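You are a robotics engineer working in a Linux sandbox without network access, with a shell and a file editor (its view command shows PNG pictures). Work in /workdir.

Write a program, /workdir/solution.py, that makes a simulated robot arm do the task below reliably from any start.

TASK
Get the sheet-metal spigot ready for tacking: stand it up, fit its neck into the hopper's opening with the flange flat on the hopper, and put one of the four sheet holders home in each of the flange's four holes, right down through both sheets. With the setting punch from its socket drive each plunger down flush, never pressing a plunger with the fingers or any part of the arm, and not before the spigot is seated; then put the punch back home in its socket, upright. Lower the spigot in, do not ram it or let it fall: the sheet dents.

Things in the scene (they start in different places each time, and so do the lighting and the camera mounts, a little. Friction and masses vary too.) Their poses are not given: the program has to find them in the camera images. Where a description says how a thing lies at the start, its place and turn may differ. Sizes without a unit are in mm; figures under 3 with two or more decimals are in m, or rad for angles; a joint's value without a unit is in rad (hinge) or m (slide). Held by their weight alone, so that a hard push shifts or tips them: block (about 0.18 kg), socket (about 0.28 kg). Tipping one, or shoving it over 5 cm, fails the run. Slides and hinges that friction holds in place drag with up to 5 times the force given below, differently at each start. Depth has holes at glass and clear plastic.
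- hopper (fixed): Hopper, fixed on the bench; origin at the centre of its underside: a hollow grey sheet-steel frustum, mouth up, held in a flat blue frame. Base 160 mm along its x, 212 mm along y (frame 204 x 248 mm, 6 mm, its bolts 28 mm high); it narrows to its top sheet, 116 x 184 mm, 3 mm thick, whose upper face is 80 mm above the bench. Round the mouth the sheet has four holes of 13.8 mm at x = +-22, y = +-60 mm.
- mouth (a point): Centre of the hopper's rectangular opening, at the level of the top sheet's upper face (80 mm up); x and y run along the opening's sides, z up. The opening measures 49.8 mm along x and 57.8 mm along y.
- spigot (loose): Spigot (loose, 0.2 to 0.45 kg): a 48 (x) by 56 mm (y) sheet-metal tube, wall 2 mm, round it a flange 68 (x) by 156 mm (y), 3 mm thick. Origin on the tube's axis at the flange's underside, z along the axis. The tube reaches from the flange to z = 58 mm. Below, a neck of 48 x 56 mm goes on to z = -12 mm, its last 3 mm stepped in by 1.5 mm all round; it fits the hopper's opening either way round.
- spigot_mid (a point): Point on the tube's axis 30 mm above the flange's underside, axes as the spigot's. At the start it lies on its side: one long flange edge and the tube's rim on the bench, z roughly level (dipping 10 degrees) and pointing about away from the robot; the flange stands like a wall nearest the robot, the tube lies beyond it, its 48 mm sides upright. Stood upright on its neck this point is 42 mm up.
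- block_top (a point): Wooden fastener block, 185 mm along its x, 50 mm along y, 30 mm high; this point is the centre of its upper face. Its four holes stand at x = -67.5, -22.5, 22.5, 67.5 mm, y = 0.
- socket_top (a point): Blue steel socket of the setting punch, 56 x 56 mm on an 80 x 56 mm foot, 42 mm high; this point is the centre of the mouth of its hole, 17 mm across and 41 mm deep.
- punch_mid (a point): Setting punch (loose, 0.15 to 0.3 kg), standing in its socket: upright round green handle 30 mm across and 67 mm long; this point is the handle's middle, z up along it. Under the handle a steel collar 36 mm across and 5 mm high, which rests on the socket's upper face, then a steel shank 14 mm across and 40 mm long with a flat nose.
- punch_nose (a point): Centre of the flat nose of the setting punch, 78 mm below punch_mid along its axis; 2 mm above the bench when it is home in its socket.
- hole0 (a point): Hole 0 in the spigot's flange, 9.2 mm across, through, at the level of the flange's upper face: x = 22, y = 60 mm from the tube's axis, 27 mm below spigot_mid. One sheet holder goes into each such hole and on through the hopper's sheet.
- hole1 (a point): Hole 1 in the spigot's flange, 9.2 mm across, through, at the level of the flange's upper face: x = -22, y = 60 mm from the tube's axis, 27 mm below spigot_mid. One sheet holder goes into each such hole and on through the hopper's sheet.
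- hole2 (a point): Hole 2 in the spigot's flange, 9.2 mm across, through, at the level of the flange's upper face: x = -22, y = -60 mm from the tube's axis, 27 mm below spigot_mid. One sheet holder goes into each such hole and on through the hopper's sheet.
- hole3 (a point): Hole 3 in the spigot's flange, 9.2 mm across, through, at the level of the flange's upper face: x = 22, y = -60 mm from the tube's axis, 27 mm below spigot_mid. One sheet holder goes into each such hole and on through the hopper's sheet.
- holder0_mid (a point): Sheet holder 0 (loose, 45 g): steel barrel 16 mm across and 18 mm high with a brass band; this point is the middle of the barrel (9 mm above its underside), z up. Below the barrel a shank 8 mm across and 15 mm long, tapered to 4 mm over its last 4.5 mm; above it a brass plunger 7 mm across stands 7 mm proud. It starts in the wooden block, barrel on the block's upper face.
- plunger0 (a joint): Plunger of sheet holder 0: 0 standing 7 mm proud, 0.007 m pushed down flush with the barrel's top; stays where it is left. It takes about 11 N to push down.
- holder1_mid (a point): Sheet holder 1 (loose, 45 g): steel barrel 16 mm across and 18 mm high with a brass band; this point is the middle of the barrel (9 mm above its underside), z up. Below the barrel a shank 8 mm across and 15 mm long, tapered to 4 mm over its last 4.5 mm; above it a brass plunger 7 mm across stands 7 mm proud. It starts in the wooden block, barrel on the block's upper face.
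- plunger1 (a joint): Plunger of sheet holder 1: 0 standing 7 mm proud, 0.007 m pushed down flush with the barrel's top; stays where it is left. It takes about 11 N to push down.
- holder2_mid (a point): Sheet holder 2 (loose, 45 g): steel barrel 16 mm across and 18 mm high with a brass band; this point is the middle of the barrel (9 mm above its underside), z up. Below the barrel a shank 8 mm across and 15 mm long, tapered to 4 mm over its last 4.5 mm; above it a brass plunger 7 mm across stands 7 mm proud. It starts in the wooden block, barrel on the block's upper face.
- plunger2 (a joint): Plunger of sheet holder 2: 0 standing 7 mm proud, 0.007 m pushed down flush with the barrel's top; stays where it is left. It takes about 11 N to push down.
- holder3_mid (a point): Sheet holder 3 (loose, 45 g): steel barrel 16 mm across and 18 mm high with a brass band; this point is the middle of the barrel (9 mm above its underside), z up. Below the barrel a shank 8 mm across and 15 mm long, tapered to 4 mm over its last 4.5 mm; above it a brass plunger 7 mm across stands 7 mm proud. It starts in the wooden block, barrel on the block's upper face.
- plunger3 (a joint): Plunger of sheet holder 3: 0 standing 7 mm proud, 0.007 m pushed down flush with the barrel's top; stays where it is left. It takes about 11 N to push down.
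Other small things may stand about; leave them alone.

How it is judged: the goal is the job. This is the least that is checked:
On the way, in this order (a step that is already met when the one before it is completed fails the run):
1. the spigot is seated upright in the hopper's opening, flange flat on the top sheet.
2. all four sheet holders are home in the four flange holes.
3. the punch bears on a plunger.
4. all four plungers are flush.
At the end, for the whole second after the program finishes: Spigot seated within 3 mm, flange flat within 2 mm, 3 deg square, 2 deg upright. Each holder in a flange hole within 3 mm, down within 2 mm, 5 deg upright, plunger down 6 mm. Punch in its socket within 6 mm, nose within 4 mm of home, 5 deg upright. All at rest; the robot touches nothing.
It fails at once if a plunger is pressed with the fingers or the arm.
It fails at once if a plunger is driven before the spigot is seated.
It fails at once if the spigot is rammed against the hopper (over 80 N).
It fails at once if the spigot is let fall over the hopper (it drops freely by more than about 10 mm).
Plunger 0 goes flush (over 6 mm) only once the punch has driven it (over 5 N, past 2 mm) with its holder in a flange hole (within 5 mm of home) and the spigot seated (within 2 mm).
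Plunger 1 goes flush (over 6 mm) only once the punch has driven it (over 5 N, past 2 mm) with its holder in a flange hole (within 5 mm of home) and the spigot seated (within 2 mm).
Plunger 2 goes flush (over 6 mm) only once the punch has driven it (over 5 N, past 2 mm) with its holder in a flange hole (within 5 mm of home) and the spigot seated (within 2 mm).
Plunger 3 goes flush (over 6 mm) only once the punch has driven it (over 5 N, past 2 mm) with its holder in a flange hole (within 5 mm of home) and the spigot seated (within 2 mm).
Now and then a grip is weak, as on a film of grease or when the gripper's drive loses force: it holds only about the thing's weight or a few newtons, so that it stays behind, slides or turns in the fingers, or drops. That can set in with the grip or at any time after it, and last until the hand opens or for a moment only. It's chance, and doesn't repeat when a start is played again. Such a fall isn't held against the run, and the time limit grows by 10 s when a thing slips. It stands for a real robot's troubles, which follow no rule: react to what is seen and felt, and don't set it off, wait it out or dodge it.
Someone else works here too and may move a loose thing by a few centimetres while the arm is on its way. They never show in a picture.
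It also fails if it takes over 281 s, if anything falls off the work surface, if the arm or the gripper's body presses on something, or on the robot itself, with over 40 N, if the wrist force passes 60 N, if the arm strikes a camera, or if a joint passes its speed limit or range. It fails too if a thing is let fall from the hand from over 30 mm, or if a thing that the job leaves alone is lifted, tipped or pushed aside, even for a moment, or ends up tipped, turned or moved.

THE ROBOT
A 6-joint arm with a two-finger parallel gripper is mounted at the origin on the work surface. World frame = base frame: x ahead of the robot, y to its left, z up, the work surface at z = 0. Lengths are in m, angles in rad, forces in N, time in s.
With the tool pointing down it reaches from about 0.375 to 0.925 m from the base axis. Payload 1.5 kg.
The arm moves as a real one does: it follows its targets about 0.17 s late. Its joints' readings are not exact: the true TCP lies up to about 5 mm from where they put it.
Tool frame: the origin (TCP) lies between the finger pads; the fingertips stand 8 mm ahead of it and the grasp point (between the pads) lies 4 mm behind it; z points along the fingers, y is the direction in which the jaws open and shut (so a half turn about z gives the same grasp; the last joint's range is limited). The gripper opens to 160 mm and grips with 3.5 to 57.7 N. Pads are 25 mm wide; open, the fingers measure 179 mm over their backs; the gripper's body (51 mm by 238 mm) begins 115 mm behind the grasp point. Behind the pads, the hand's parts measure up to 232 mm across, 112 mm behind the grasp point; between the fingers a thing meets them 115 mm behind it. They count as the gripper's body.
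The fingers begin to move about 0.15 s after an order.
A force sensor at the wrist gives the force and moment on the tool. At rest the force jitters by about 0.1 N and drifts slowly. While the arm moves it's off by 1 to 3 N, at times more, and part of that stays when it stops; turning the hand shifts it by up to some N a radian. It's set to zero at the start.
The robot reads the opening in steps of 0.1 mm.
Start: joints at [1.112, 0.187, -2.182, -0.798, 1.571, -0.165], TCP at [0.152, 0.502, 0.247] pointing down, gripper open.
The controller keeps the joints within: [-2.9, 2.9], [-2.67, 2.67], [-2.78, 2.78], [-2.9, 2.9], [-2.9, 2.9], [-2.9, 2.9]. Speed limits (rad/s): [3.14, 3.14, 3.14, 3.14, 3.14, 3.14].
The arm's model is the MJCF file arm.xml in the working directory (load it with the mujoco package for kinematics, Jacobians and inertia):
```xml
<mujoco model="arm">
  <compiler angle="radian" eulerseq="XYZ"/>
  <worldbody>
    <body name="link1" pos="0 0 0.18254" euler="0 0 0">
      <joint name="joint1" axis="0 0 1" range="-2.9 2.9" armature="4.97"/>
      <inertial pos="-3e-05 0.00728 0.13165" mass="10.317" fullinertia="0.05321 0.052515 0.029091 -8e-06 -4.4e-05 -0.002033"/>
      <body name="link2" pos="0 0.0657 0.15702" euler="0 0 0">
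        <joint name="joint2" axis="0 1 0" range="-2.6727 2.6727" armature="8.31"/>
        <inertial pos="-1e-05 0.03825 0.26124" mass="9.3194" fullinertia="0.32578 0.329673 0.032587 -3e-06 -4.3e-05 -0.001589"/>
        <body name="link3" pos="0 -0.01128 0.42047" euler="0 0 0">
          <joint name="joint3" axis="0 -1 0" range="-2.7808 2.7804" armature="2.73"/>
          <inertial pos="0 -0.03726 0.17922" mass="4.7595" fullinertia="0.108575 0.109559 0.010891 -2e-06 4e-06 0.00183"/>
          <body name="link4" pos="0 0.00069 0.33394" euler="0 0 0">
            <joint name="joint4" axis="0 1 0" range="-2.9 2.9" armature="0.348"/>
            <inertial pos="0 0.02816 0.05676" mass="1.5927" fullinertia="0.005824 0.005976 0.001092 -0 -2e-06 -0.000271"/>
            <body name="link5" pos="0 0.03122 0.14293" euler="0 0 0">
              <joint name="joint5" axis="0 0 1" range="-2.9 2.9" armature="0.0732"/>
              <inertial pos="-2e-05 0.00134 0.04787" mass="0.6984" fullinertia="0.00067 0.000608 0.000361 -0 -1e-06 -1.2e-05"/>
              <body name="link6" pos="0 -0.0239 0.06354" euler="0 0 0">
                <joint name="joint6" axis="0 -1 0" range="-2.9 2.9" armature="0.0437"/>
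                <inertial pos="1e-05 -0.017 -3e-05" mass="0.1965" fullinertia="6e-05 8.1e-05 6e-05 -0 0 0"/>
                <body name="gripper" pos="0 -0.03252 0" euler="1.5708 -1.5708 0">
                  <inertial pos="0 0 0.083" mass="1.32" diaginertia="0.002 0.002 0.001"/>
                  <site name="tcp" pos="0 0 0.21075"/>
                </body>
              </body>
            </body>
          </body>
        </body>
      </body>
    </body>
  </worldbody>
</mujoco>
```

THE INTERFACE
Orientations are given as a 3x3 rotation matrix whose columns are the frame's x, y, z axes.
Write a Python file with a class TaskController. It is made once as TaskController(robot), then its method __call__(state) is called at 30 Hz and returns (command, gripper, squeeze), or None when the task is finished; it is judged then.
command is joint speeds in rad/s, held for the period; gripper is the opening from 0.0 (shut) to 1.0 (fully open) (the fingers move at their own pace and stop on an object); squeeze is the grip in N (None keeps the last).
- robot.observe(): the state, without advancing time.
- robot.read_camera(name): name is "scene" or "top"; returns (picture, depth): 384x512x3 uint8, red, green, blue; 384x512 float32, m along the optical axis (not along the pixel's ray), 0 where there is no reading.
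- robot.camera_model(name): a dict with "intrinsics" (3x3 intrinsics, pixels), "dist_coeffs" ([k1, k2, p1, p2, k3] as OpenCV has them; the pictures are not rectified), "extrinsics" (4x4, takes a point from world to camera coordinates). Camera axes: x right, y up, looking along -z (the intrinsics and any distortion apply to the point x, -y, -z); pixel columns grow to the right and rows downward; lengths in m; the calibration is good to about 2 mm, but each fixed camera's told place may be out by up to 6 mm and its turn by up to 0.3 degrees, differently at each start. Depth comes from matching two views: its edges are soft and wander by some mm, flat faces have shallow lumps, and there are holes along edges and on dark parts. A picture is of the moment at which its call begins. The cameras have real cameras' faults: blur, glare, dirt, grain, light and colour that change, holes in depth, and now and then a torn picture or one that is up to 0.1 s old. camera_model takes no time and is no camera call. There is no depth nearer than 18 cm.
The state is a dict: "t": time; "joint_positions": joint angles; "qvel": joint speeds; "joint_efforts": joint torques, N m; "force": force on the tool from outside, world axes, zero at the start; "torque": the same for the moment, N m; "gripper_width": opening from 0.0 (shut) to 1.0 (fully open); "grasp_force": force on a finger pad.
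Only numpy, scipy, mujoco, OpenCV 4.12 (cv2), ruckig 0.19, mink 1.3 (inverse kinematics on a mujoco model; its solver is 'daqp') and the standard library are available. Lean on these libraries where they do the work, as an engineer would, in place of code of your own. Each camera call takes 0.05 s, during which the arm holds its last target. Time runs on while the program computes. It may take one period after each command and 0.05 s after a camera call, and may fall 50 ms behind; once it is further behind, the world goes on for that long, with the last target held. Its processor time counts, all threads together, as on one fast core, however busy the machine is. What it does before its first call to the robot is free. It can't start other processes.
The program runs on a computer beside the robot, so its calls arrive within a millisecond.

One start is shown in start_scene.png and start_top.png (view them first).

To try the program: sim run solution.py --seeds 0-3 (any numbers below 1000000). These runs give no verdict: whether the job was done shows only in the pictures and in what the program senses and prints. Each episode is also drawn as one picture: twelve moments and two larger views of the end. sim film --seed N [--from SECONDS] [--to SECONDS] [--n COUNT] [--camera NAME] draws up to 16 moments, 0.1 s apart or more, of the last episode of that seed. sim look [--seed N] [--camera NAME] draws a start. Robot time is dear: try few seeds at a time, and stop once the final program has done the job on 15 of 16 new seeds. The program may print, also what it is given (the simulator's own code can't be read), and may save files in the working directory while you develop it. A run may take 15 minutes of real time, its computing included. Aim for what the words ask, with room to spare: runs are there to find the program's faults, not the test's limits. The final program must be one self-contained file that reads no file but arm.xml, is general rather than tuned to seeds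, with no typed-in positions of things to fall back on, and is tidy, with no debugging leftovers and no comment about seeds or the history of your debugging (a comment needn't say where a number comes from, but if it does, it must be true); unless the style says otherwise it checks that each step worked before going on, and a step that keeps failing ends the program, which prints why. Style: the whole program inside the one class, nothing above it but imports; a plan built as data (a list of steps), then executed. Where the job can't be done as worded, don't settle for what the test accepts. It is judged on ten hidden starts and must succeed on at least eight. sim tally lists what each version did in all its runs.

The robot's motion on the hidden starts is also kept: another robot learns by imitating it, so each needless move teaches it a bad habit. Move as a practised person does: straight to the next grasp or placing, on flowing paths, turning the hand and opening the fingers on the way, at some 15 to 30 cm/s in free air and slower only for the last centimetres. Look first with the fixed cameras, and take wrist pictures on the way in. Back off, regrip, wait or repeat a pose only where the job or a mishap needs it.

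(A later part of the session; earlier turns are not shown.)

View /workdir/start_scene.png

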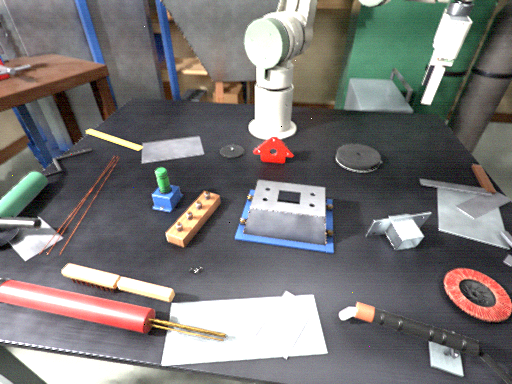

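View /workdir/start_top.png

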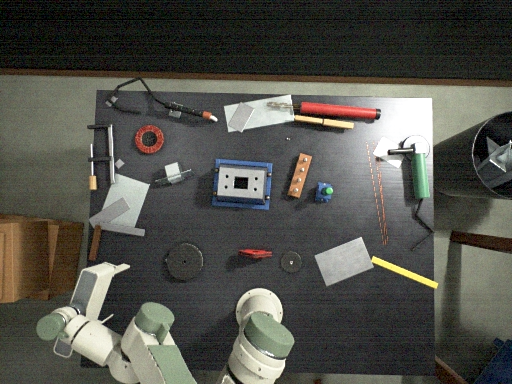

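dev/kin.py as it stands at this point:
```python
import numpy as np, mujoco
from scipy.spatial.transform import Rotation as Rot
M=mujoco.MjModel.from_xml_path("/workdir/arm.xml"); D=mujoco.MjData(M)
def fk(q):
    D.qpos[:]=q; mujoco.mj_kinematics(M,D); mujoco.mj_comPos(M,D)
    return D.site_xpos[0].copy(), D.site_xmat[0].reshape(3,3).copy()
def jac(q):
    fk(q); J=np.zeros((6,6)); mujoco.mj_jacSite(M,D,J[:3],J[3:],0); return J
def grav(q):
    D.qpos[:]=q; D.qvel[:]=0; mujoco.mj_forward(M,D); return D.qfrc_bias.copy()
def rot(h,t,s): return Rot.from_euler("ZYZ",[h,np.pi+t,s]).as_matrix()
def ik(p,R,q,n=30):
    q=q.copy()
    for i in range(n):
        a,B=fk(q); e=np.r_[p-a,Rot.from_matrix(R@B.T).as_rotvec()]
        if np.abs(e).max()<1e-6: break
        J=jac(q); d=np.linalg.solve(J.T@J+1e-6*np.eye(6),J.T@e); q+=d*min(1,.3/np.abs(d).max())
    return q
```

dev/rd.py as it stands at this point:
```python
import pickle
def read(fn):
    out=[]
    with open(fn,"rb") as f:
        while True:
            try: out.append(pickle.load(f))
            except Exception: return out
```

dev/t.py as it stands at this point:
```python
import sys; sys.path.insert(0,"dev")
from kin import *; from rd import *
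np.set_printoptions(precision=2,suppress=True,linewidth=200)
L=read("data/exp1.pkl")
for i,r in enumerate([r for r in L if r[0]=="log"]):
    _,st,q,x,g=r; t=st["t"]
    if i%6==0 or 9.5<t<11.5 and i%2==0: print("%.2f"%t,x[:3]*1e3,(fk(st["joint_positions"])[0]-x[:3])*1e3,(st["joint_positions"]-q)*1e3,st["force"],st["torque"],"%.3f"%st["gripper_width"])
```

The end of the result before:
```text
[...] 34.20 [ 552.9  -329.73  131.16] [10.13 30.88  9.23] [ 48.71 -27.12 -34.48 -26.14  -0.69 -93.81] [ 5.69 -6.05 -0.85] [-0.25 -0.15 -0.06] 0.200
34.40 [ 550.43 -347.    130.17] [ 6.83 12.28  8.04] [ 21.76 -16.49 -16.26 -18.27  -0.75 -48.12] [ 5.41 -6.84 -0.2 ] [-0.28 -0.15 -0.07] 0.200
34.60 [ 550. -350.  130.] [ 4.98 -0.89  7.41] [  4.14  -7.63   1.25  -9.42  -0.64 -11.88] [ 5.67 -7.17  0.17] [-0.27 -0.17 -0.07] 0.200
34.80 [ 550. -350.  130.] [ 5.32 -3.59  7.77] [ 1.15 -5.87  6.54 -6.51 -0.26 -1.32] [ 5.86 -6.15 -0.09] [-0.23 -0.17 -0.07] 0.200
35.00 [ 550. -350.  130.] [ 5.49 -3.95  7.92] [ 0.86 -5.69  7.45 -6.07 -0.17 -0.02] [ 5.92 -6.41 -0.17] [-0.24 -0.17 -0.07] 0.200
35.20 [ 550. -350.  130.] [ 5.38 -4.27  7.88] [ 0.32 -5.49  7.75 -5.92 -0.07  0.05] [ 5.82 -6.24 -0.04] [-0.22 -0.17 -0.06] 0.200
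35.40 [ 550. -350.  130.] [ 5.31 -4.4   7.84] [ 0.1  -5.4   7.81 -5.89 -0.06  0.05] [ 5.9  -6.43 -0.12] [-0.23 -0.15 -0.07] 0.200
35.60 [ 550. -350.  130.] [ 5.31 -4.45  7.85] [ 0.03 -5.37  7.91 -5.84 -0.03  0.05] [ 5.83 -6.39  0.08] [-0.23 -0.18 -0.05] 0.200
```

```bash
cd /workdir && cat > dev/t.py <<'E'
import sys; sys.path.insert(0,"dev")
from kin import *; from rd import *
import cv2
np.set_printoptions(precision=2,suppress=True,linewidth=200)
L=read("data/exp1.pkl")
def proj(m,P):
    c=P@m["extrinsics"][:3,:3].T+m["extrinsics"][:3,3];K=m["intrinsics"]
    return np.stack([K[0,2]+K[0,0]*c[...,0]/-c[...,2],K[1,2]+K[1,1]*c[...,1]/c[...,2]],-1)
rows=[]
for r in [r for r in L if r[0]=="pic"]:
    _,st,P,m=r; p,R=fk(st["joint_positions"]); row=[]
    for n in ("scene","top"):
        c=proj(m[n],p-R[:,2]*.09); 
        im=np.mean([f[0] for f in P[n]],0).astype(np.uint8)[...,::-1].copy(); d=P[n][0][1]
        s=170 if n=="scene" else 130
        a=cv2.resize(cv2.getRectSubPix(im,(s,s),tuple(np.round(c))),(500,500),interpolation=cv2.INTER_CUBIC)
        dd=cv2.getRectSubPix(d,(s,s),tuple(np.round(c))); d0=np.median(dd[s//2-3:s//2+3,s//2-3:s//2+3])
        b=cv2.applyColorMap(np.clip((dd-d0+.15)/.4*255,0,255).astype(np.uint8),cv2.COLORMAP_TURBO); b[dd==0]=0
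        row+=[a,cv2.resize(b,(500,500),interpolation=0)] if n=="scene" else [a]
    rows.append(np.hstack(row))
print(len(rows))
cv2.imwrite("out/a.png",np.vstack([rows[i] for i in (0,2,5)]));cv2.imwrite("out/b.png",np.vstack([rows[i] for i in (4,6,7)]))
lg=[r for r in L if r[0]=="log"]
Q=np.array([r[1]["joint_positions"] for r in lg]);C=np.array([r[2] for r in lg]);T=np.array([r[1]["t"] for r in lg])
V=np.diff(C,axis=0,prepend=C[:1])
sel=np.where((T>1)&~((T>12)&(T<18)))[0]; sel=sel[sel>25]
for j in range(6):
    A=np.c_[np.array([V[sel-k,j] for k in range(0,14)]).T,np.ones(len(sel))]
    y=C[sel,j]-Q[sel,j]; w=np.linalg.solve(A.T@A+1e-6*np.eye(15),A.T@y); print(j,w,w[:-1].sum()/30,np.std(A@w-y)*1e3)
E
python dev/t.py
```

View /workdir/out/a.png

View /workdir/out/b.png

```text
8
0 [ 1.    1.    0.99  0.87  0.68  0.46  0.26  0.1   0.03  0.09  0.17  0.2   0.09 -0.3   0.  ] 0.1881538606310063 0.611726389279317
1 [ 1.05  1.    0.97  0.9   0.75  0.52  0.28  0.09 -0.01 -0.02  0.03  0.1   0.09 -0.05  0.01] 0.18897690560969282 1.1094101965985632
2 [ 0.9   1.01  1.02  0.95  0.82  0.56  0.33  0.09 -0.09 -0.22 -0.25 -0.16  0.15  0.75 -0.01] 0.19554094252398818 1.5006238513502332
3 [ 1.12  1.01  0.86  0.7   0.53  0.4   0.31  0.26  0.21  0.14  0.08  0.01 -0.01  0.09  0.01] 0.18957538247265124 0.6043896503817642
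4 [1.07 1.04 0.92 0.76 0.6  0.44 0.3  0.18 0.1  0.04 0.   0.   0.1  0.38 0.  ] 0.19795393666891922 0.2797035221858047
5 [ 1.06  0.99  0.86  0.73  0.6   0.4   0.3   0.24  0.18  0.11  0.05 -0.02  0.    0.17 -0.  ] 0.18939656120275475 0.15749942471264491
```

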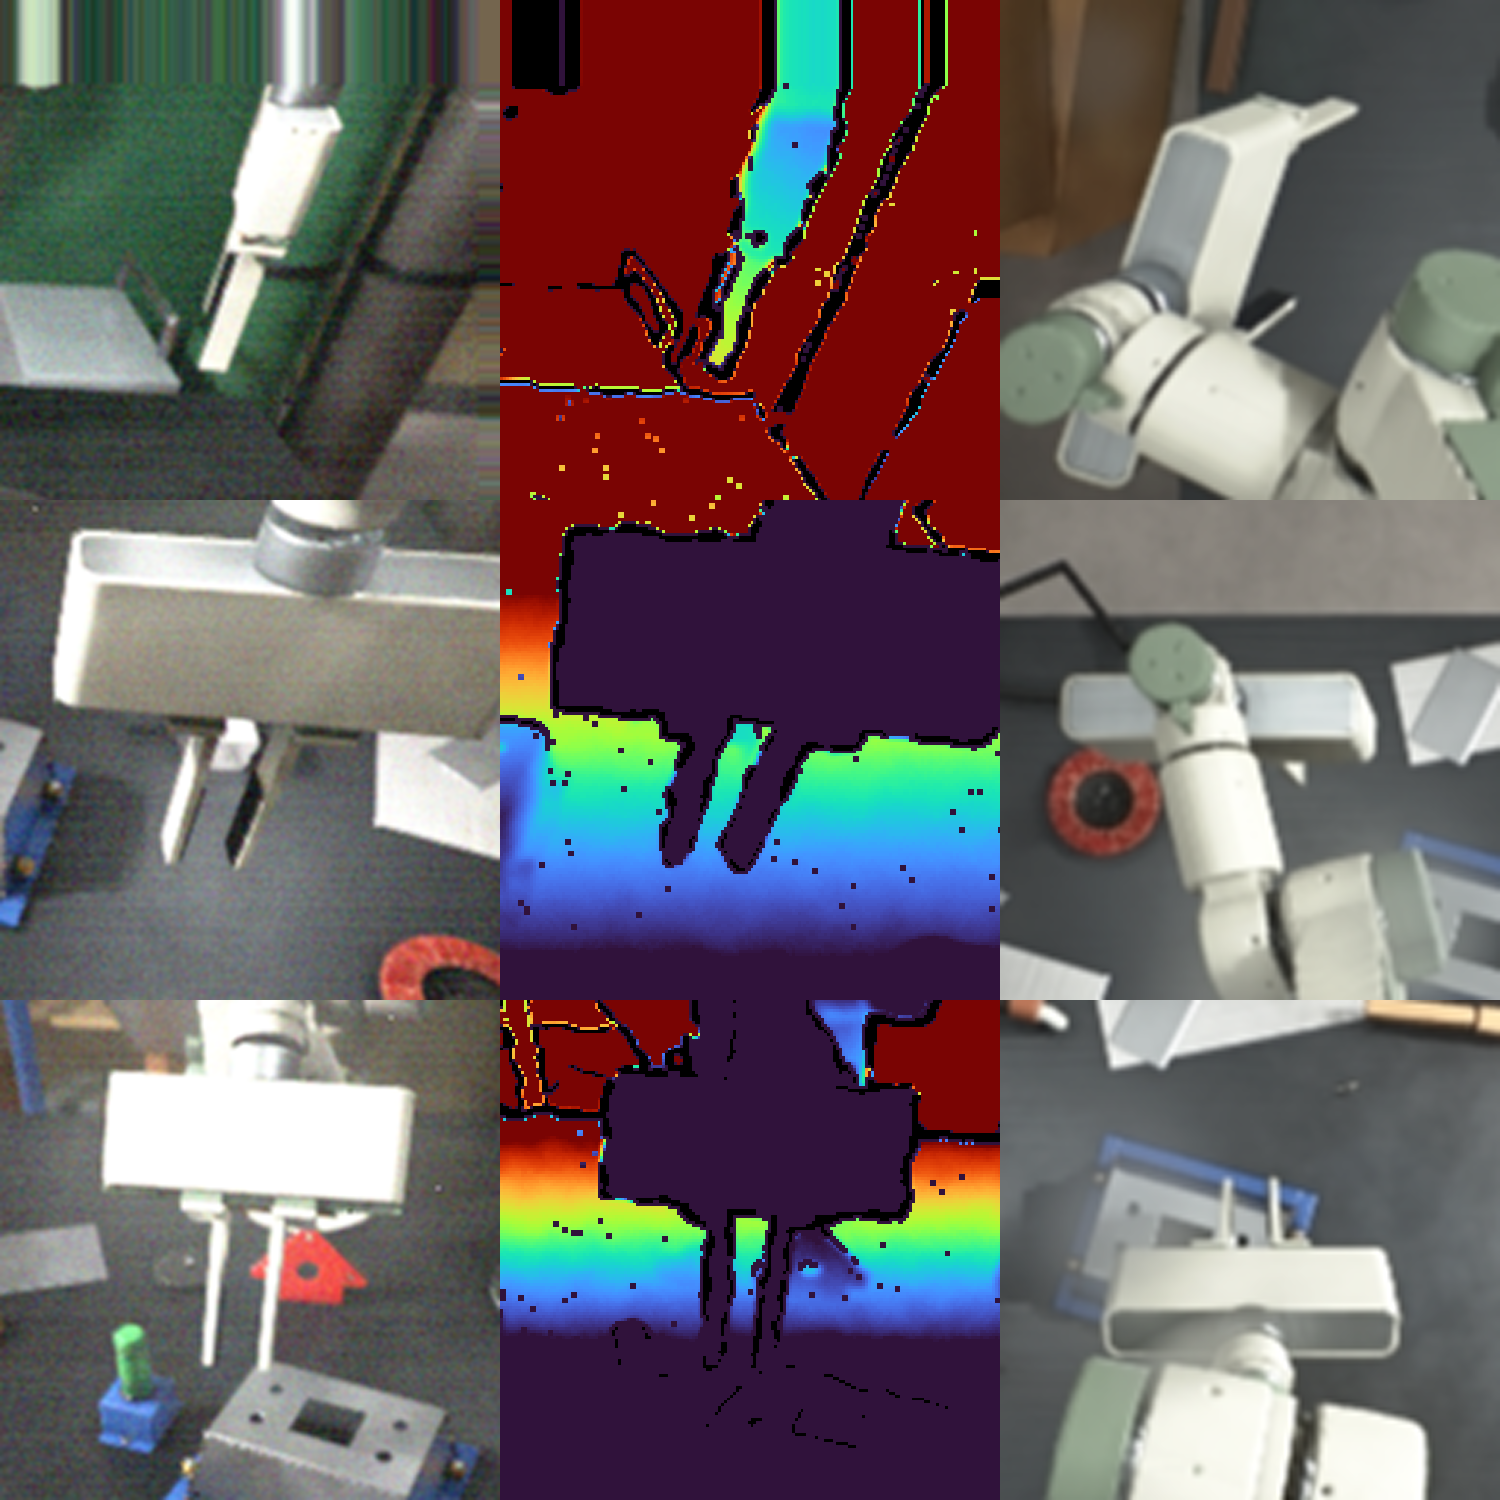

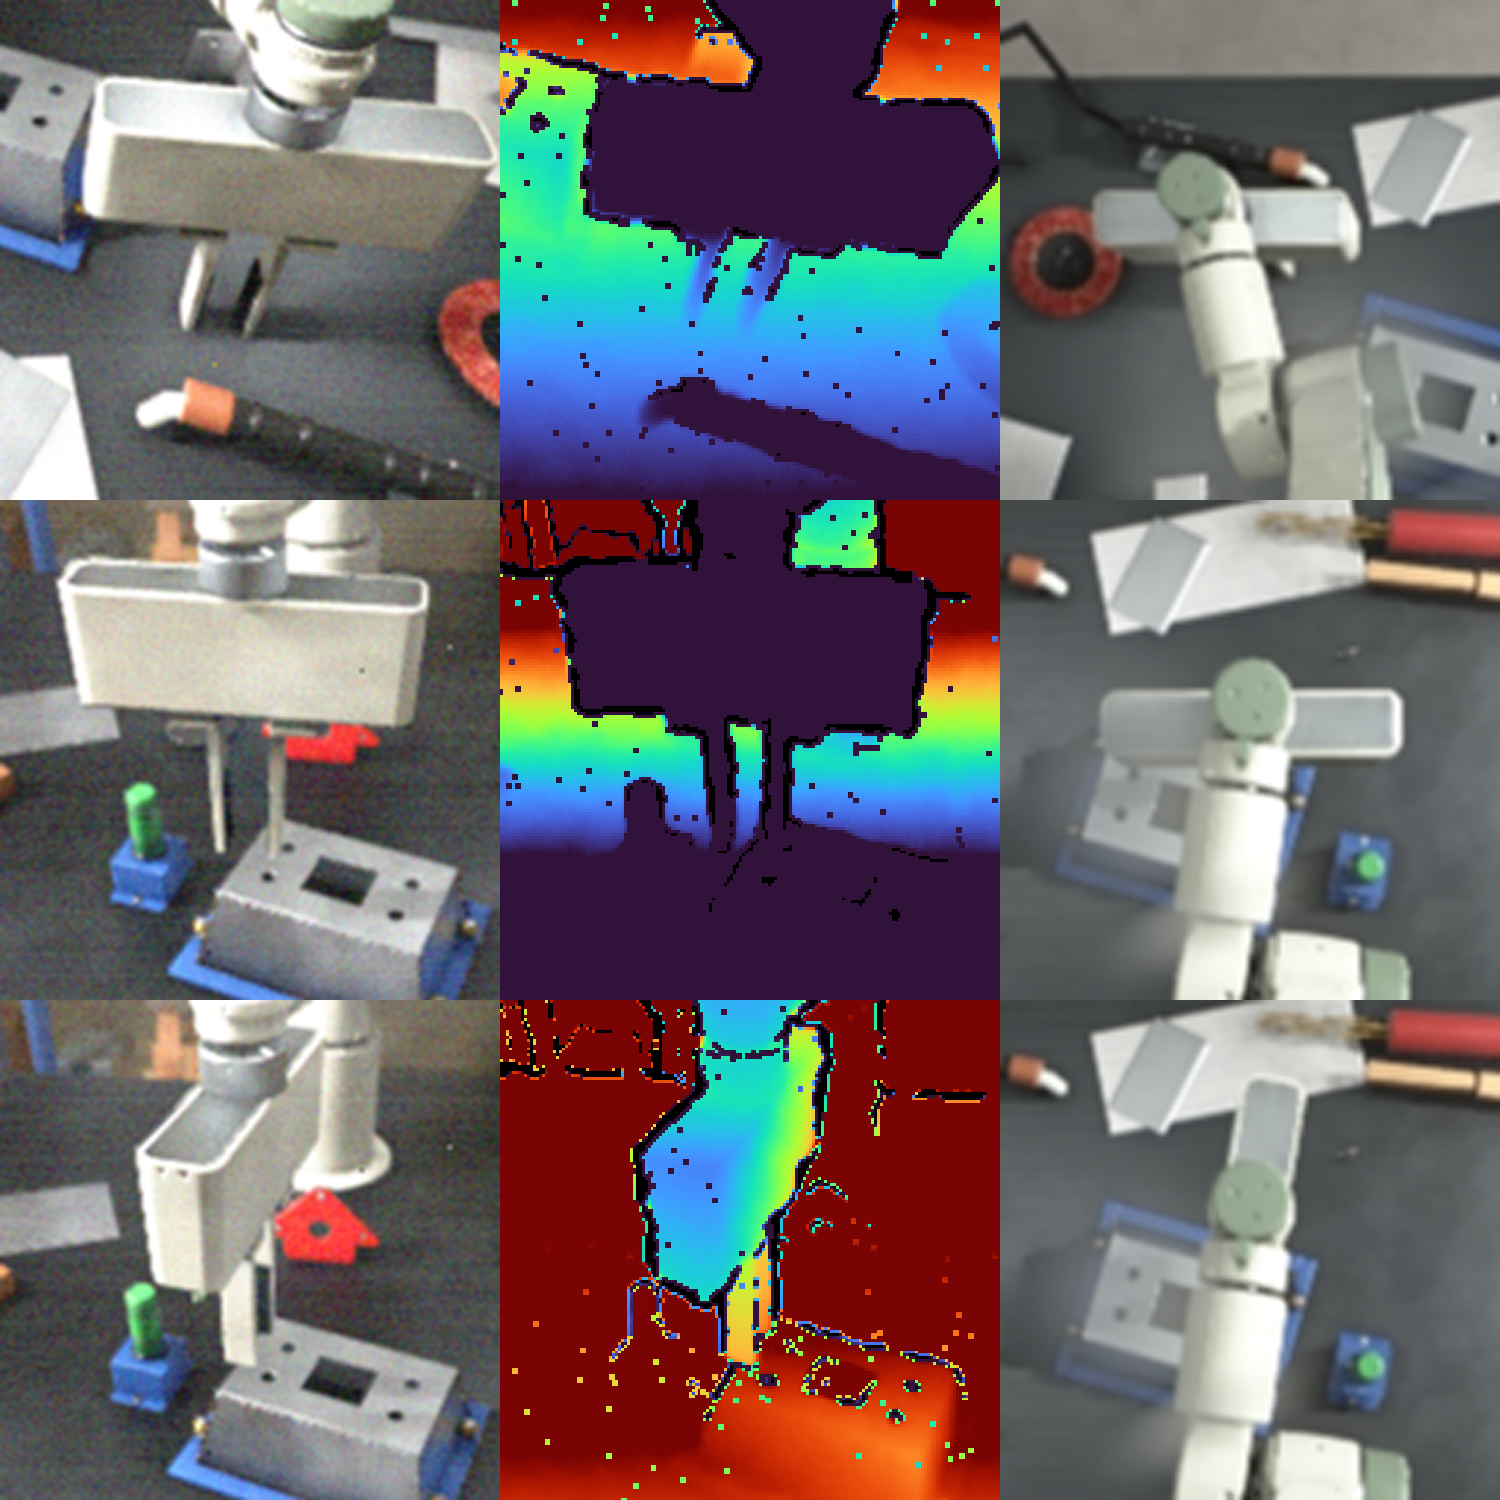

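```bash
cd /workdir && cat > dev/t.py <<'E'
import sys; sys.path.insert(0,"dev")
from kin import *; from rd import *
import cv2
np.set_printoptions(precision=3,suppress=True,linewidth=200)
L=read("data/exp1.pkl")
def cloud(d,m):
    K=m["intrinsics"];E=np.linalg.inv(m["extrinsics"])
    v,u=np.mgrid[:384,:512]
    P=np.stack([(u-K[0,2])/K[0,0]*d,-(v-K[1,2])/K[1,1]*d,-d],-1)
    return P@E[:3,:3].T+E[:3,3]
pts={b:[] for b in range(1,8)}
for r in [r for r in L if r[0]=="pic"]:
    _,st,P,m=r; p,R=fk(st["joint_positions"])
    for n in m:
        d=P[n][0][1]; ok=(cv2.erode(d,np.ones((3,3)))>0)&(cv2.dilate(d,np.ones((3,3)))-cv2.erode(d,np.ones((3,3)))<.03)
        W=cloud(d,m[n]); ok&=(W[...,2]>.12)&(abs(W[...,0]-.4)<.7)&(abs(W[...,1])<.7); W=W[ok]
        for b in pts: pts[b].append((W-(D.xpos[b] if b<7 else p))@D.xmat[b].reshape(3,3))
rows=[]
for b,zr in ((1,.1),(2,.2),(3,.18),(4,.08),(5,.03),(7,-.13)):
    X=np.vstack(pts[b]); row=[]
    X=X[(abs(X[:,0])<.12)&(abs(X[:,1])<.2)]
    for ax in (0,1):
        H=np.histogram2d(-(X[:,2]-zr),X[:,ax],bins=(300,150),range=((-.3,.3),(-.15,.15)))[0]
        im=cv2.resize(cv2.cvtColor(np.clip(np.log1p(H)*80,0,255).astype(np.uint8),cv2.COLOR_GRAY2BGR),None,fx=2,fy=2,interpolation=0)
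        for k in np.arange(-.5,.6,.05):
            c=(0,0,255) if abs(k)<1e-6 else (0,90,0)
            cv2.line(im,(int(150+k*1000),0),(int(150+k*1000),600),c); cv2.line(im,(0,int(300-(k-zr)*1000)),(300,int(300-(k-zr)*1000)),c)
        cv2.putText(im,f"b{b} "+"xy"[ax],(5,15),0,.6,(0,255,255)); row.append(im)
    rows.append(np.hstack(row))
cv2.imwrite("out/a.png",np.vstack([np.hstack(rows[:3]),np.hstack(rows[3:])]))
E
python dev/t.py
```

View /workdir/out/a.png

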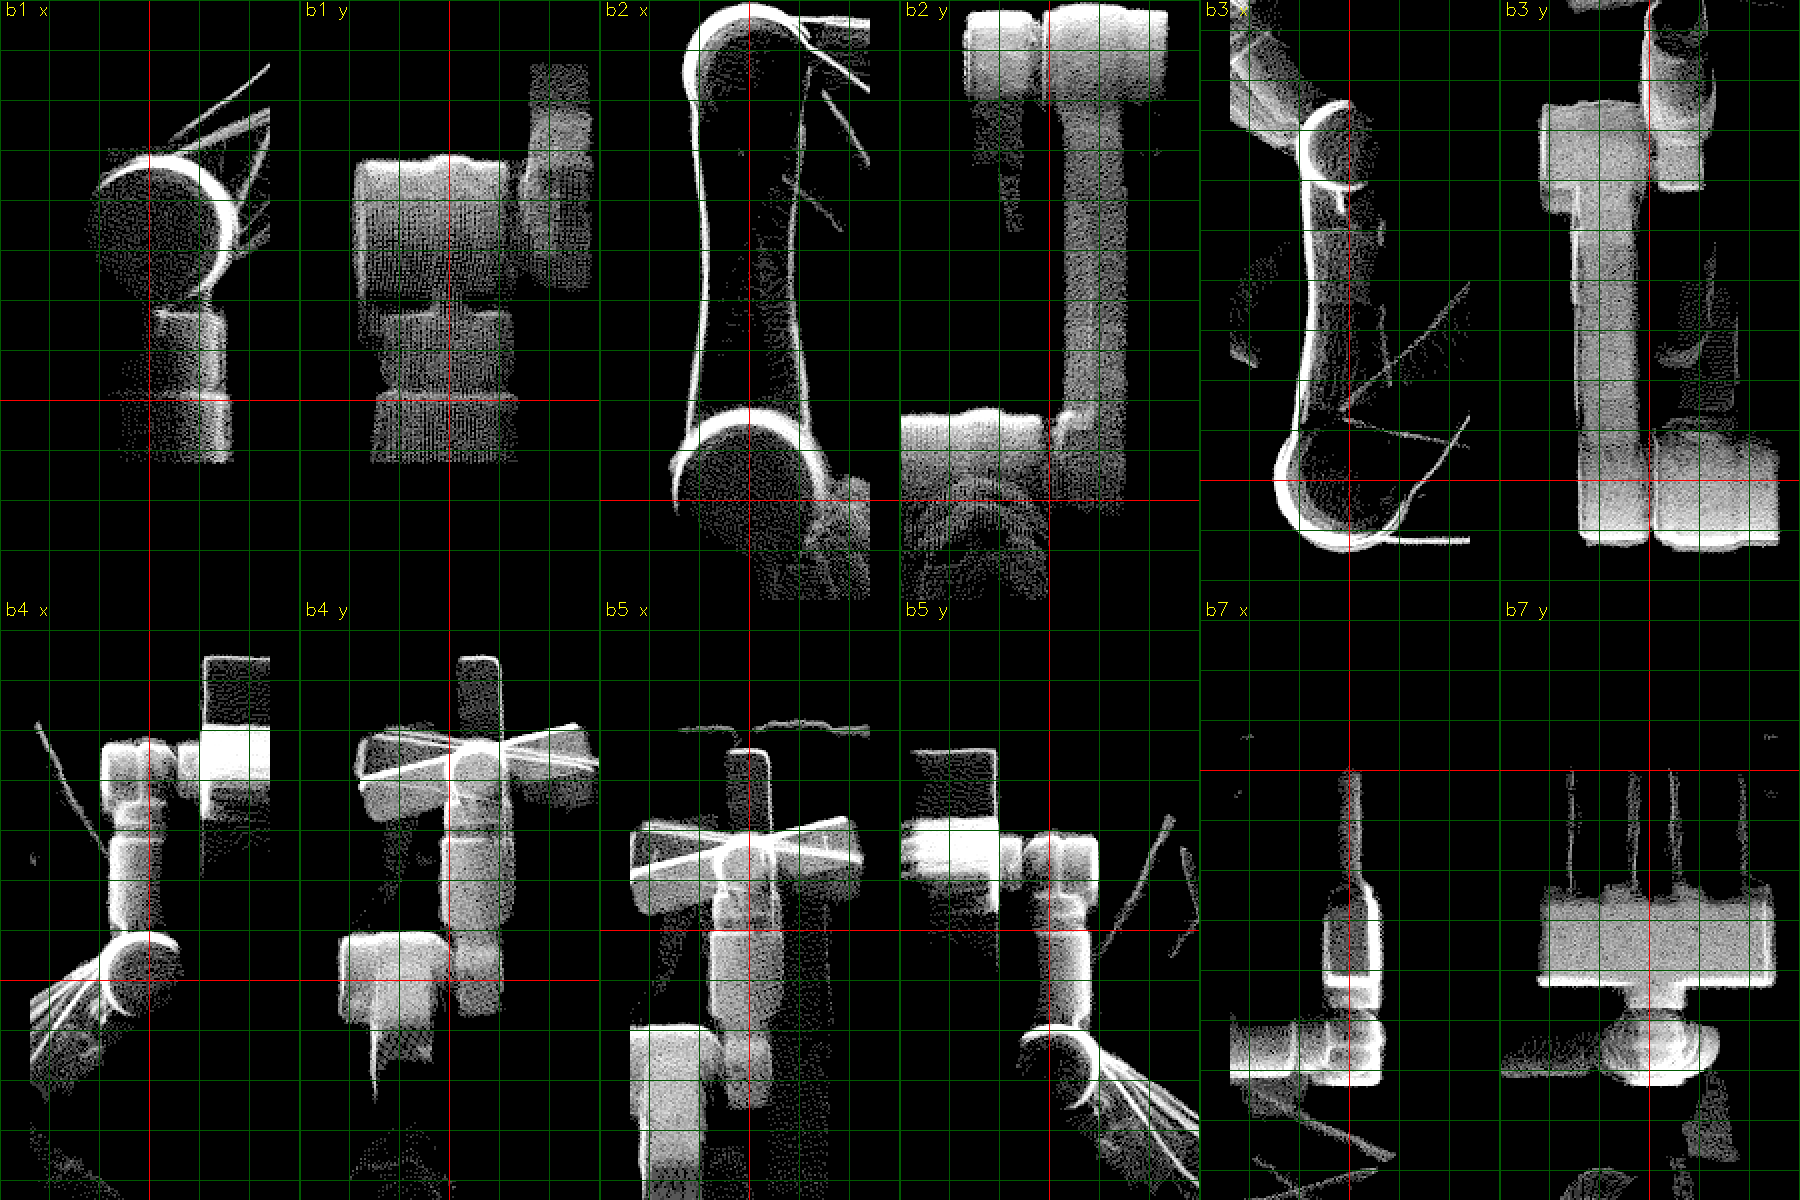

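```bash
cd /workdir && cat > dev/t.py <<'E'
import numpy as np, pickle, cv2
np.set_printoptions(precision=2,suppress=True,linewidth=200)
def cloud(d,m):
    K=m["intrinsics"];E=np.linalg.inv(m["extrinsics"])
    v,u=np.mgrid[:384,:512]
    P=np.stack([(u-K[0,2])/K[0,0]*d,-(v-K[1,2])/K[1,1]*d,-d],-1)
    return P@E[:3,:3].T+E[:3,3]
rows=[]
for i in range(6):
    D=pickle.load(open(f"data/cap{i}.pkl","rb")); row=[]
    for n in ("scene","top"):
        ds=np.array([f[1] for f in D[n]]); d=ds.sum(0)/np.maximum((ds>0).sum(0),1)
        W=cloud(d,D[n+"_m"]); ok=(d>0)&(abs(W[...,2])<.02)&(abs(W[...,0]-.5)<.4)&(abs(W[...,1])<.55)
        A=np.stack([np.ones_like(d),W[...,0]-.6,W[...,1]],-1)
        for k in range(6):
            w=np.linalg.lstsq(A[ok],W[ok][:,2],rcond=None)[0]; r=W[...,2]-A@w; ok2=ok&(abs(r)<max(.003,2*r[ok].std())); ok=ok2
        pf=[np.median((f[1]-d)[ok&(f[1]>0)])*1e3 for f in D[n]]
        print(i,n,w*1e3,"res %.2f"%(r[ok].std()*1e3),"frame noise %.2f"%(np.std((ds[0]-d)[ok&(ds[0]>0)])*1e3),np.array(pf),np.array([f[0].mean() for f in D[n]]))
        row.append(cv2.applyColorMap(np.clip(r/.012*255+128,0,255).astype(np.uint8),cv2.COLORMAP_TURBO))
    rows.append(np.vstack(row))
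cv2.imwrite("out/a.png",np.hstack(rows[:4]))
E
python dev/t.py
```

View /workdir/out/a.png

```text
0 scene [ 7.1  -4.03  3.57] res 1.15 frame noise 1.63 [-0.06  0.06 -0.01 -0.    0.01 -0.01 -0.02  0.03] [118.48 120.24 118.78 115.95 113.6  118.3  120.53 119.47]
0 top [ 4.65 -0.55  1.1 ] res 1.44 frame noise 3.22 [ 0.05  0.03  0.04  0.09 -0.06 -0.03 -0.15  0.01] [107.83 115.39 121.79 114.65 115.4  115.39 115.39 113.9 ]
1 scene [-3.63  2.09  2.83] res 1.19 frame noise 1.67 [-0.01 -0.03 -0.04 -0.03  0.04  0.02  0.05  0.02] [ 97.32  98.88 100.11  98.74  96.32  96.77  97.6  100.45]
1 top [-2.18 -1.22  4.68] res 1.52 frame noise 3.35 [ 0.05 -0.01 -0.05 -0.01 -0.06 -0.05  0.18 -0.08] [90.86 91.84 90.84 90.84 90.84 93.28 90.84 84.72]
2 scene [-3.83  1.12  5.08] res 1.19 frame noise 1.71 [ 0.03 -0.04 -0.13  0.01  0.04  0.01  0.06  0.04] [103.35 102.32 102.68 102.37 104.33 105.82 102.81 102.19]
2 top [-2.94  3.18  0.35] res 1.52 frame noise 3.39 [ 0.12 -0.11  0.09  0.05 -0.02 -0.02 -0.09  0.  ] [60.35 75.07 73.36 73.16 73.13 73.24 73.38 67.85]
3 scene [-0.41  2.19 -1.89] res 1.17 frame noise 1.69 [ 0.04  0.09 -0.   -0.03 -0.03 -0.07 -0.03  0.01] [103.17 102.27 102.28 103.21 103.89 103.44 102.5  101.65]
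3 top [ 0.45 -0.32 -3.53] res 1.51 frame noise 3.38 [-0.02 -0.09  0.04  0.    0.06 -0.14 -0.05  0.16] [114.76 116.59 116.56 121.03 116.22 116.53 116.68 116.51]
4 scene [ 2.47 -1.86  1.03] res 1.22 frame noise 1.73 [ 0.   -0.03 -0.03  0.02  0.01  0.02 -0.    0.01] [132.   133.25 136.07 135.03 133.02 130.84 131.93 134.94]
4 top [-2.64 -1.59 -0.11] res 1.50 frame noise 3.38 [ 0.07 -0.01 -0.05  0.    0.09 -0.   -0.07 -0.04] [87.99 87.8  87.69 87.77 86.08 87.34 87.87 89.28]
5 scene [ 1.95 -1.35 -2.15] res 1.18 frame noise 1.69 [ 0.04 -0.03  0.07  0.02  0.01 -0.   -0.03 -0.07] [87.66 87.04 87.6  87.73 87.15 87.63 87.99 87.21]
5 top [-3.03  0.58  0.19] res 1.52 frame noise 3.35 [-0.17 -0.08  0.09  0.08  0.03  0.03 -0.01 -0.  ] [114.14 112.48 120.38 114.47 115.27 119.34 112.7  114.15]
```

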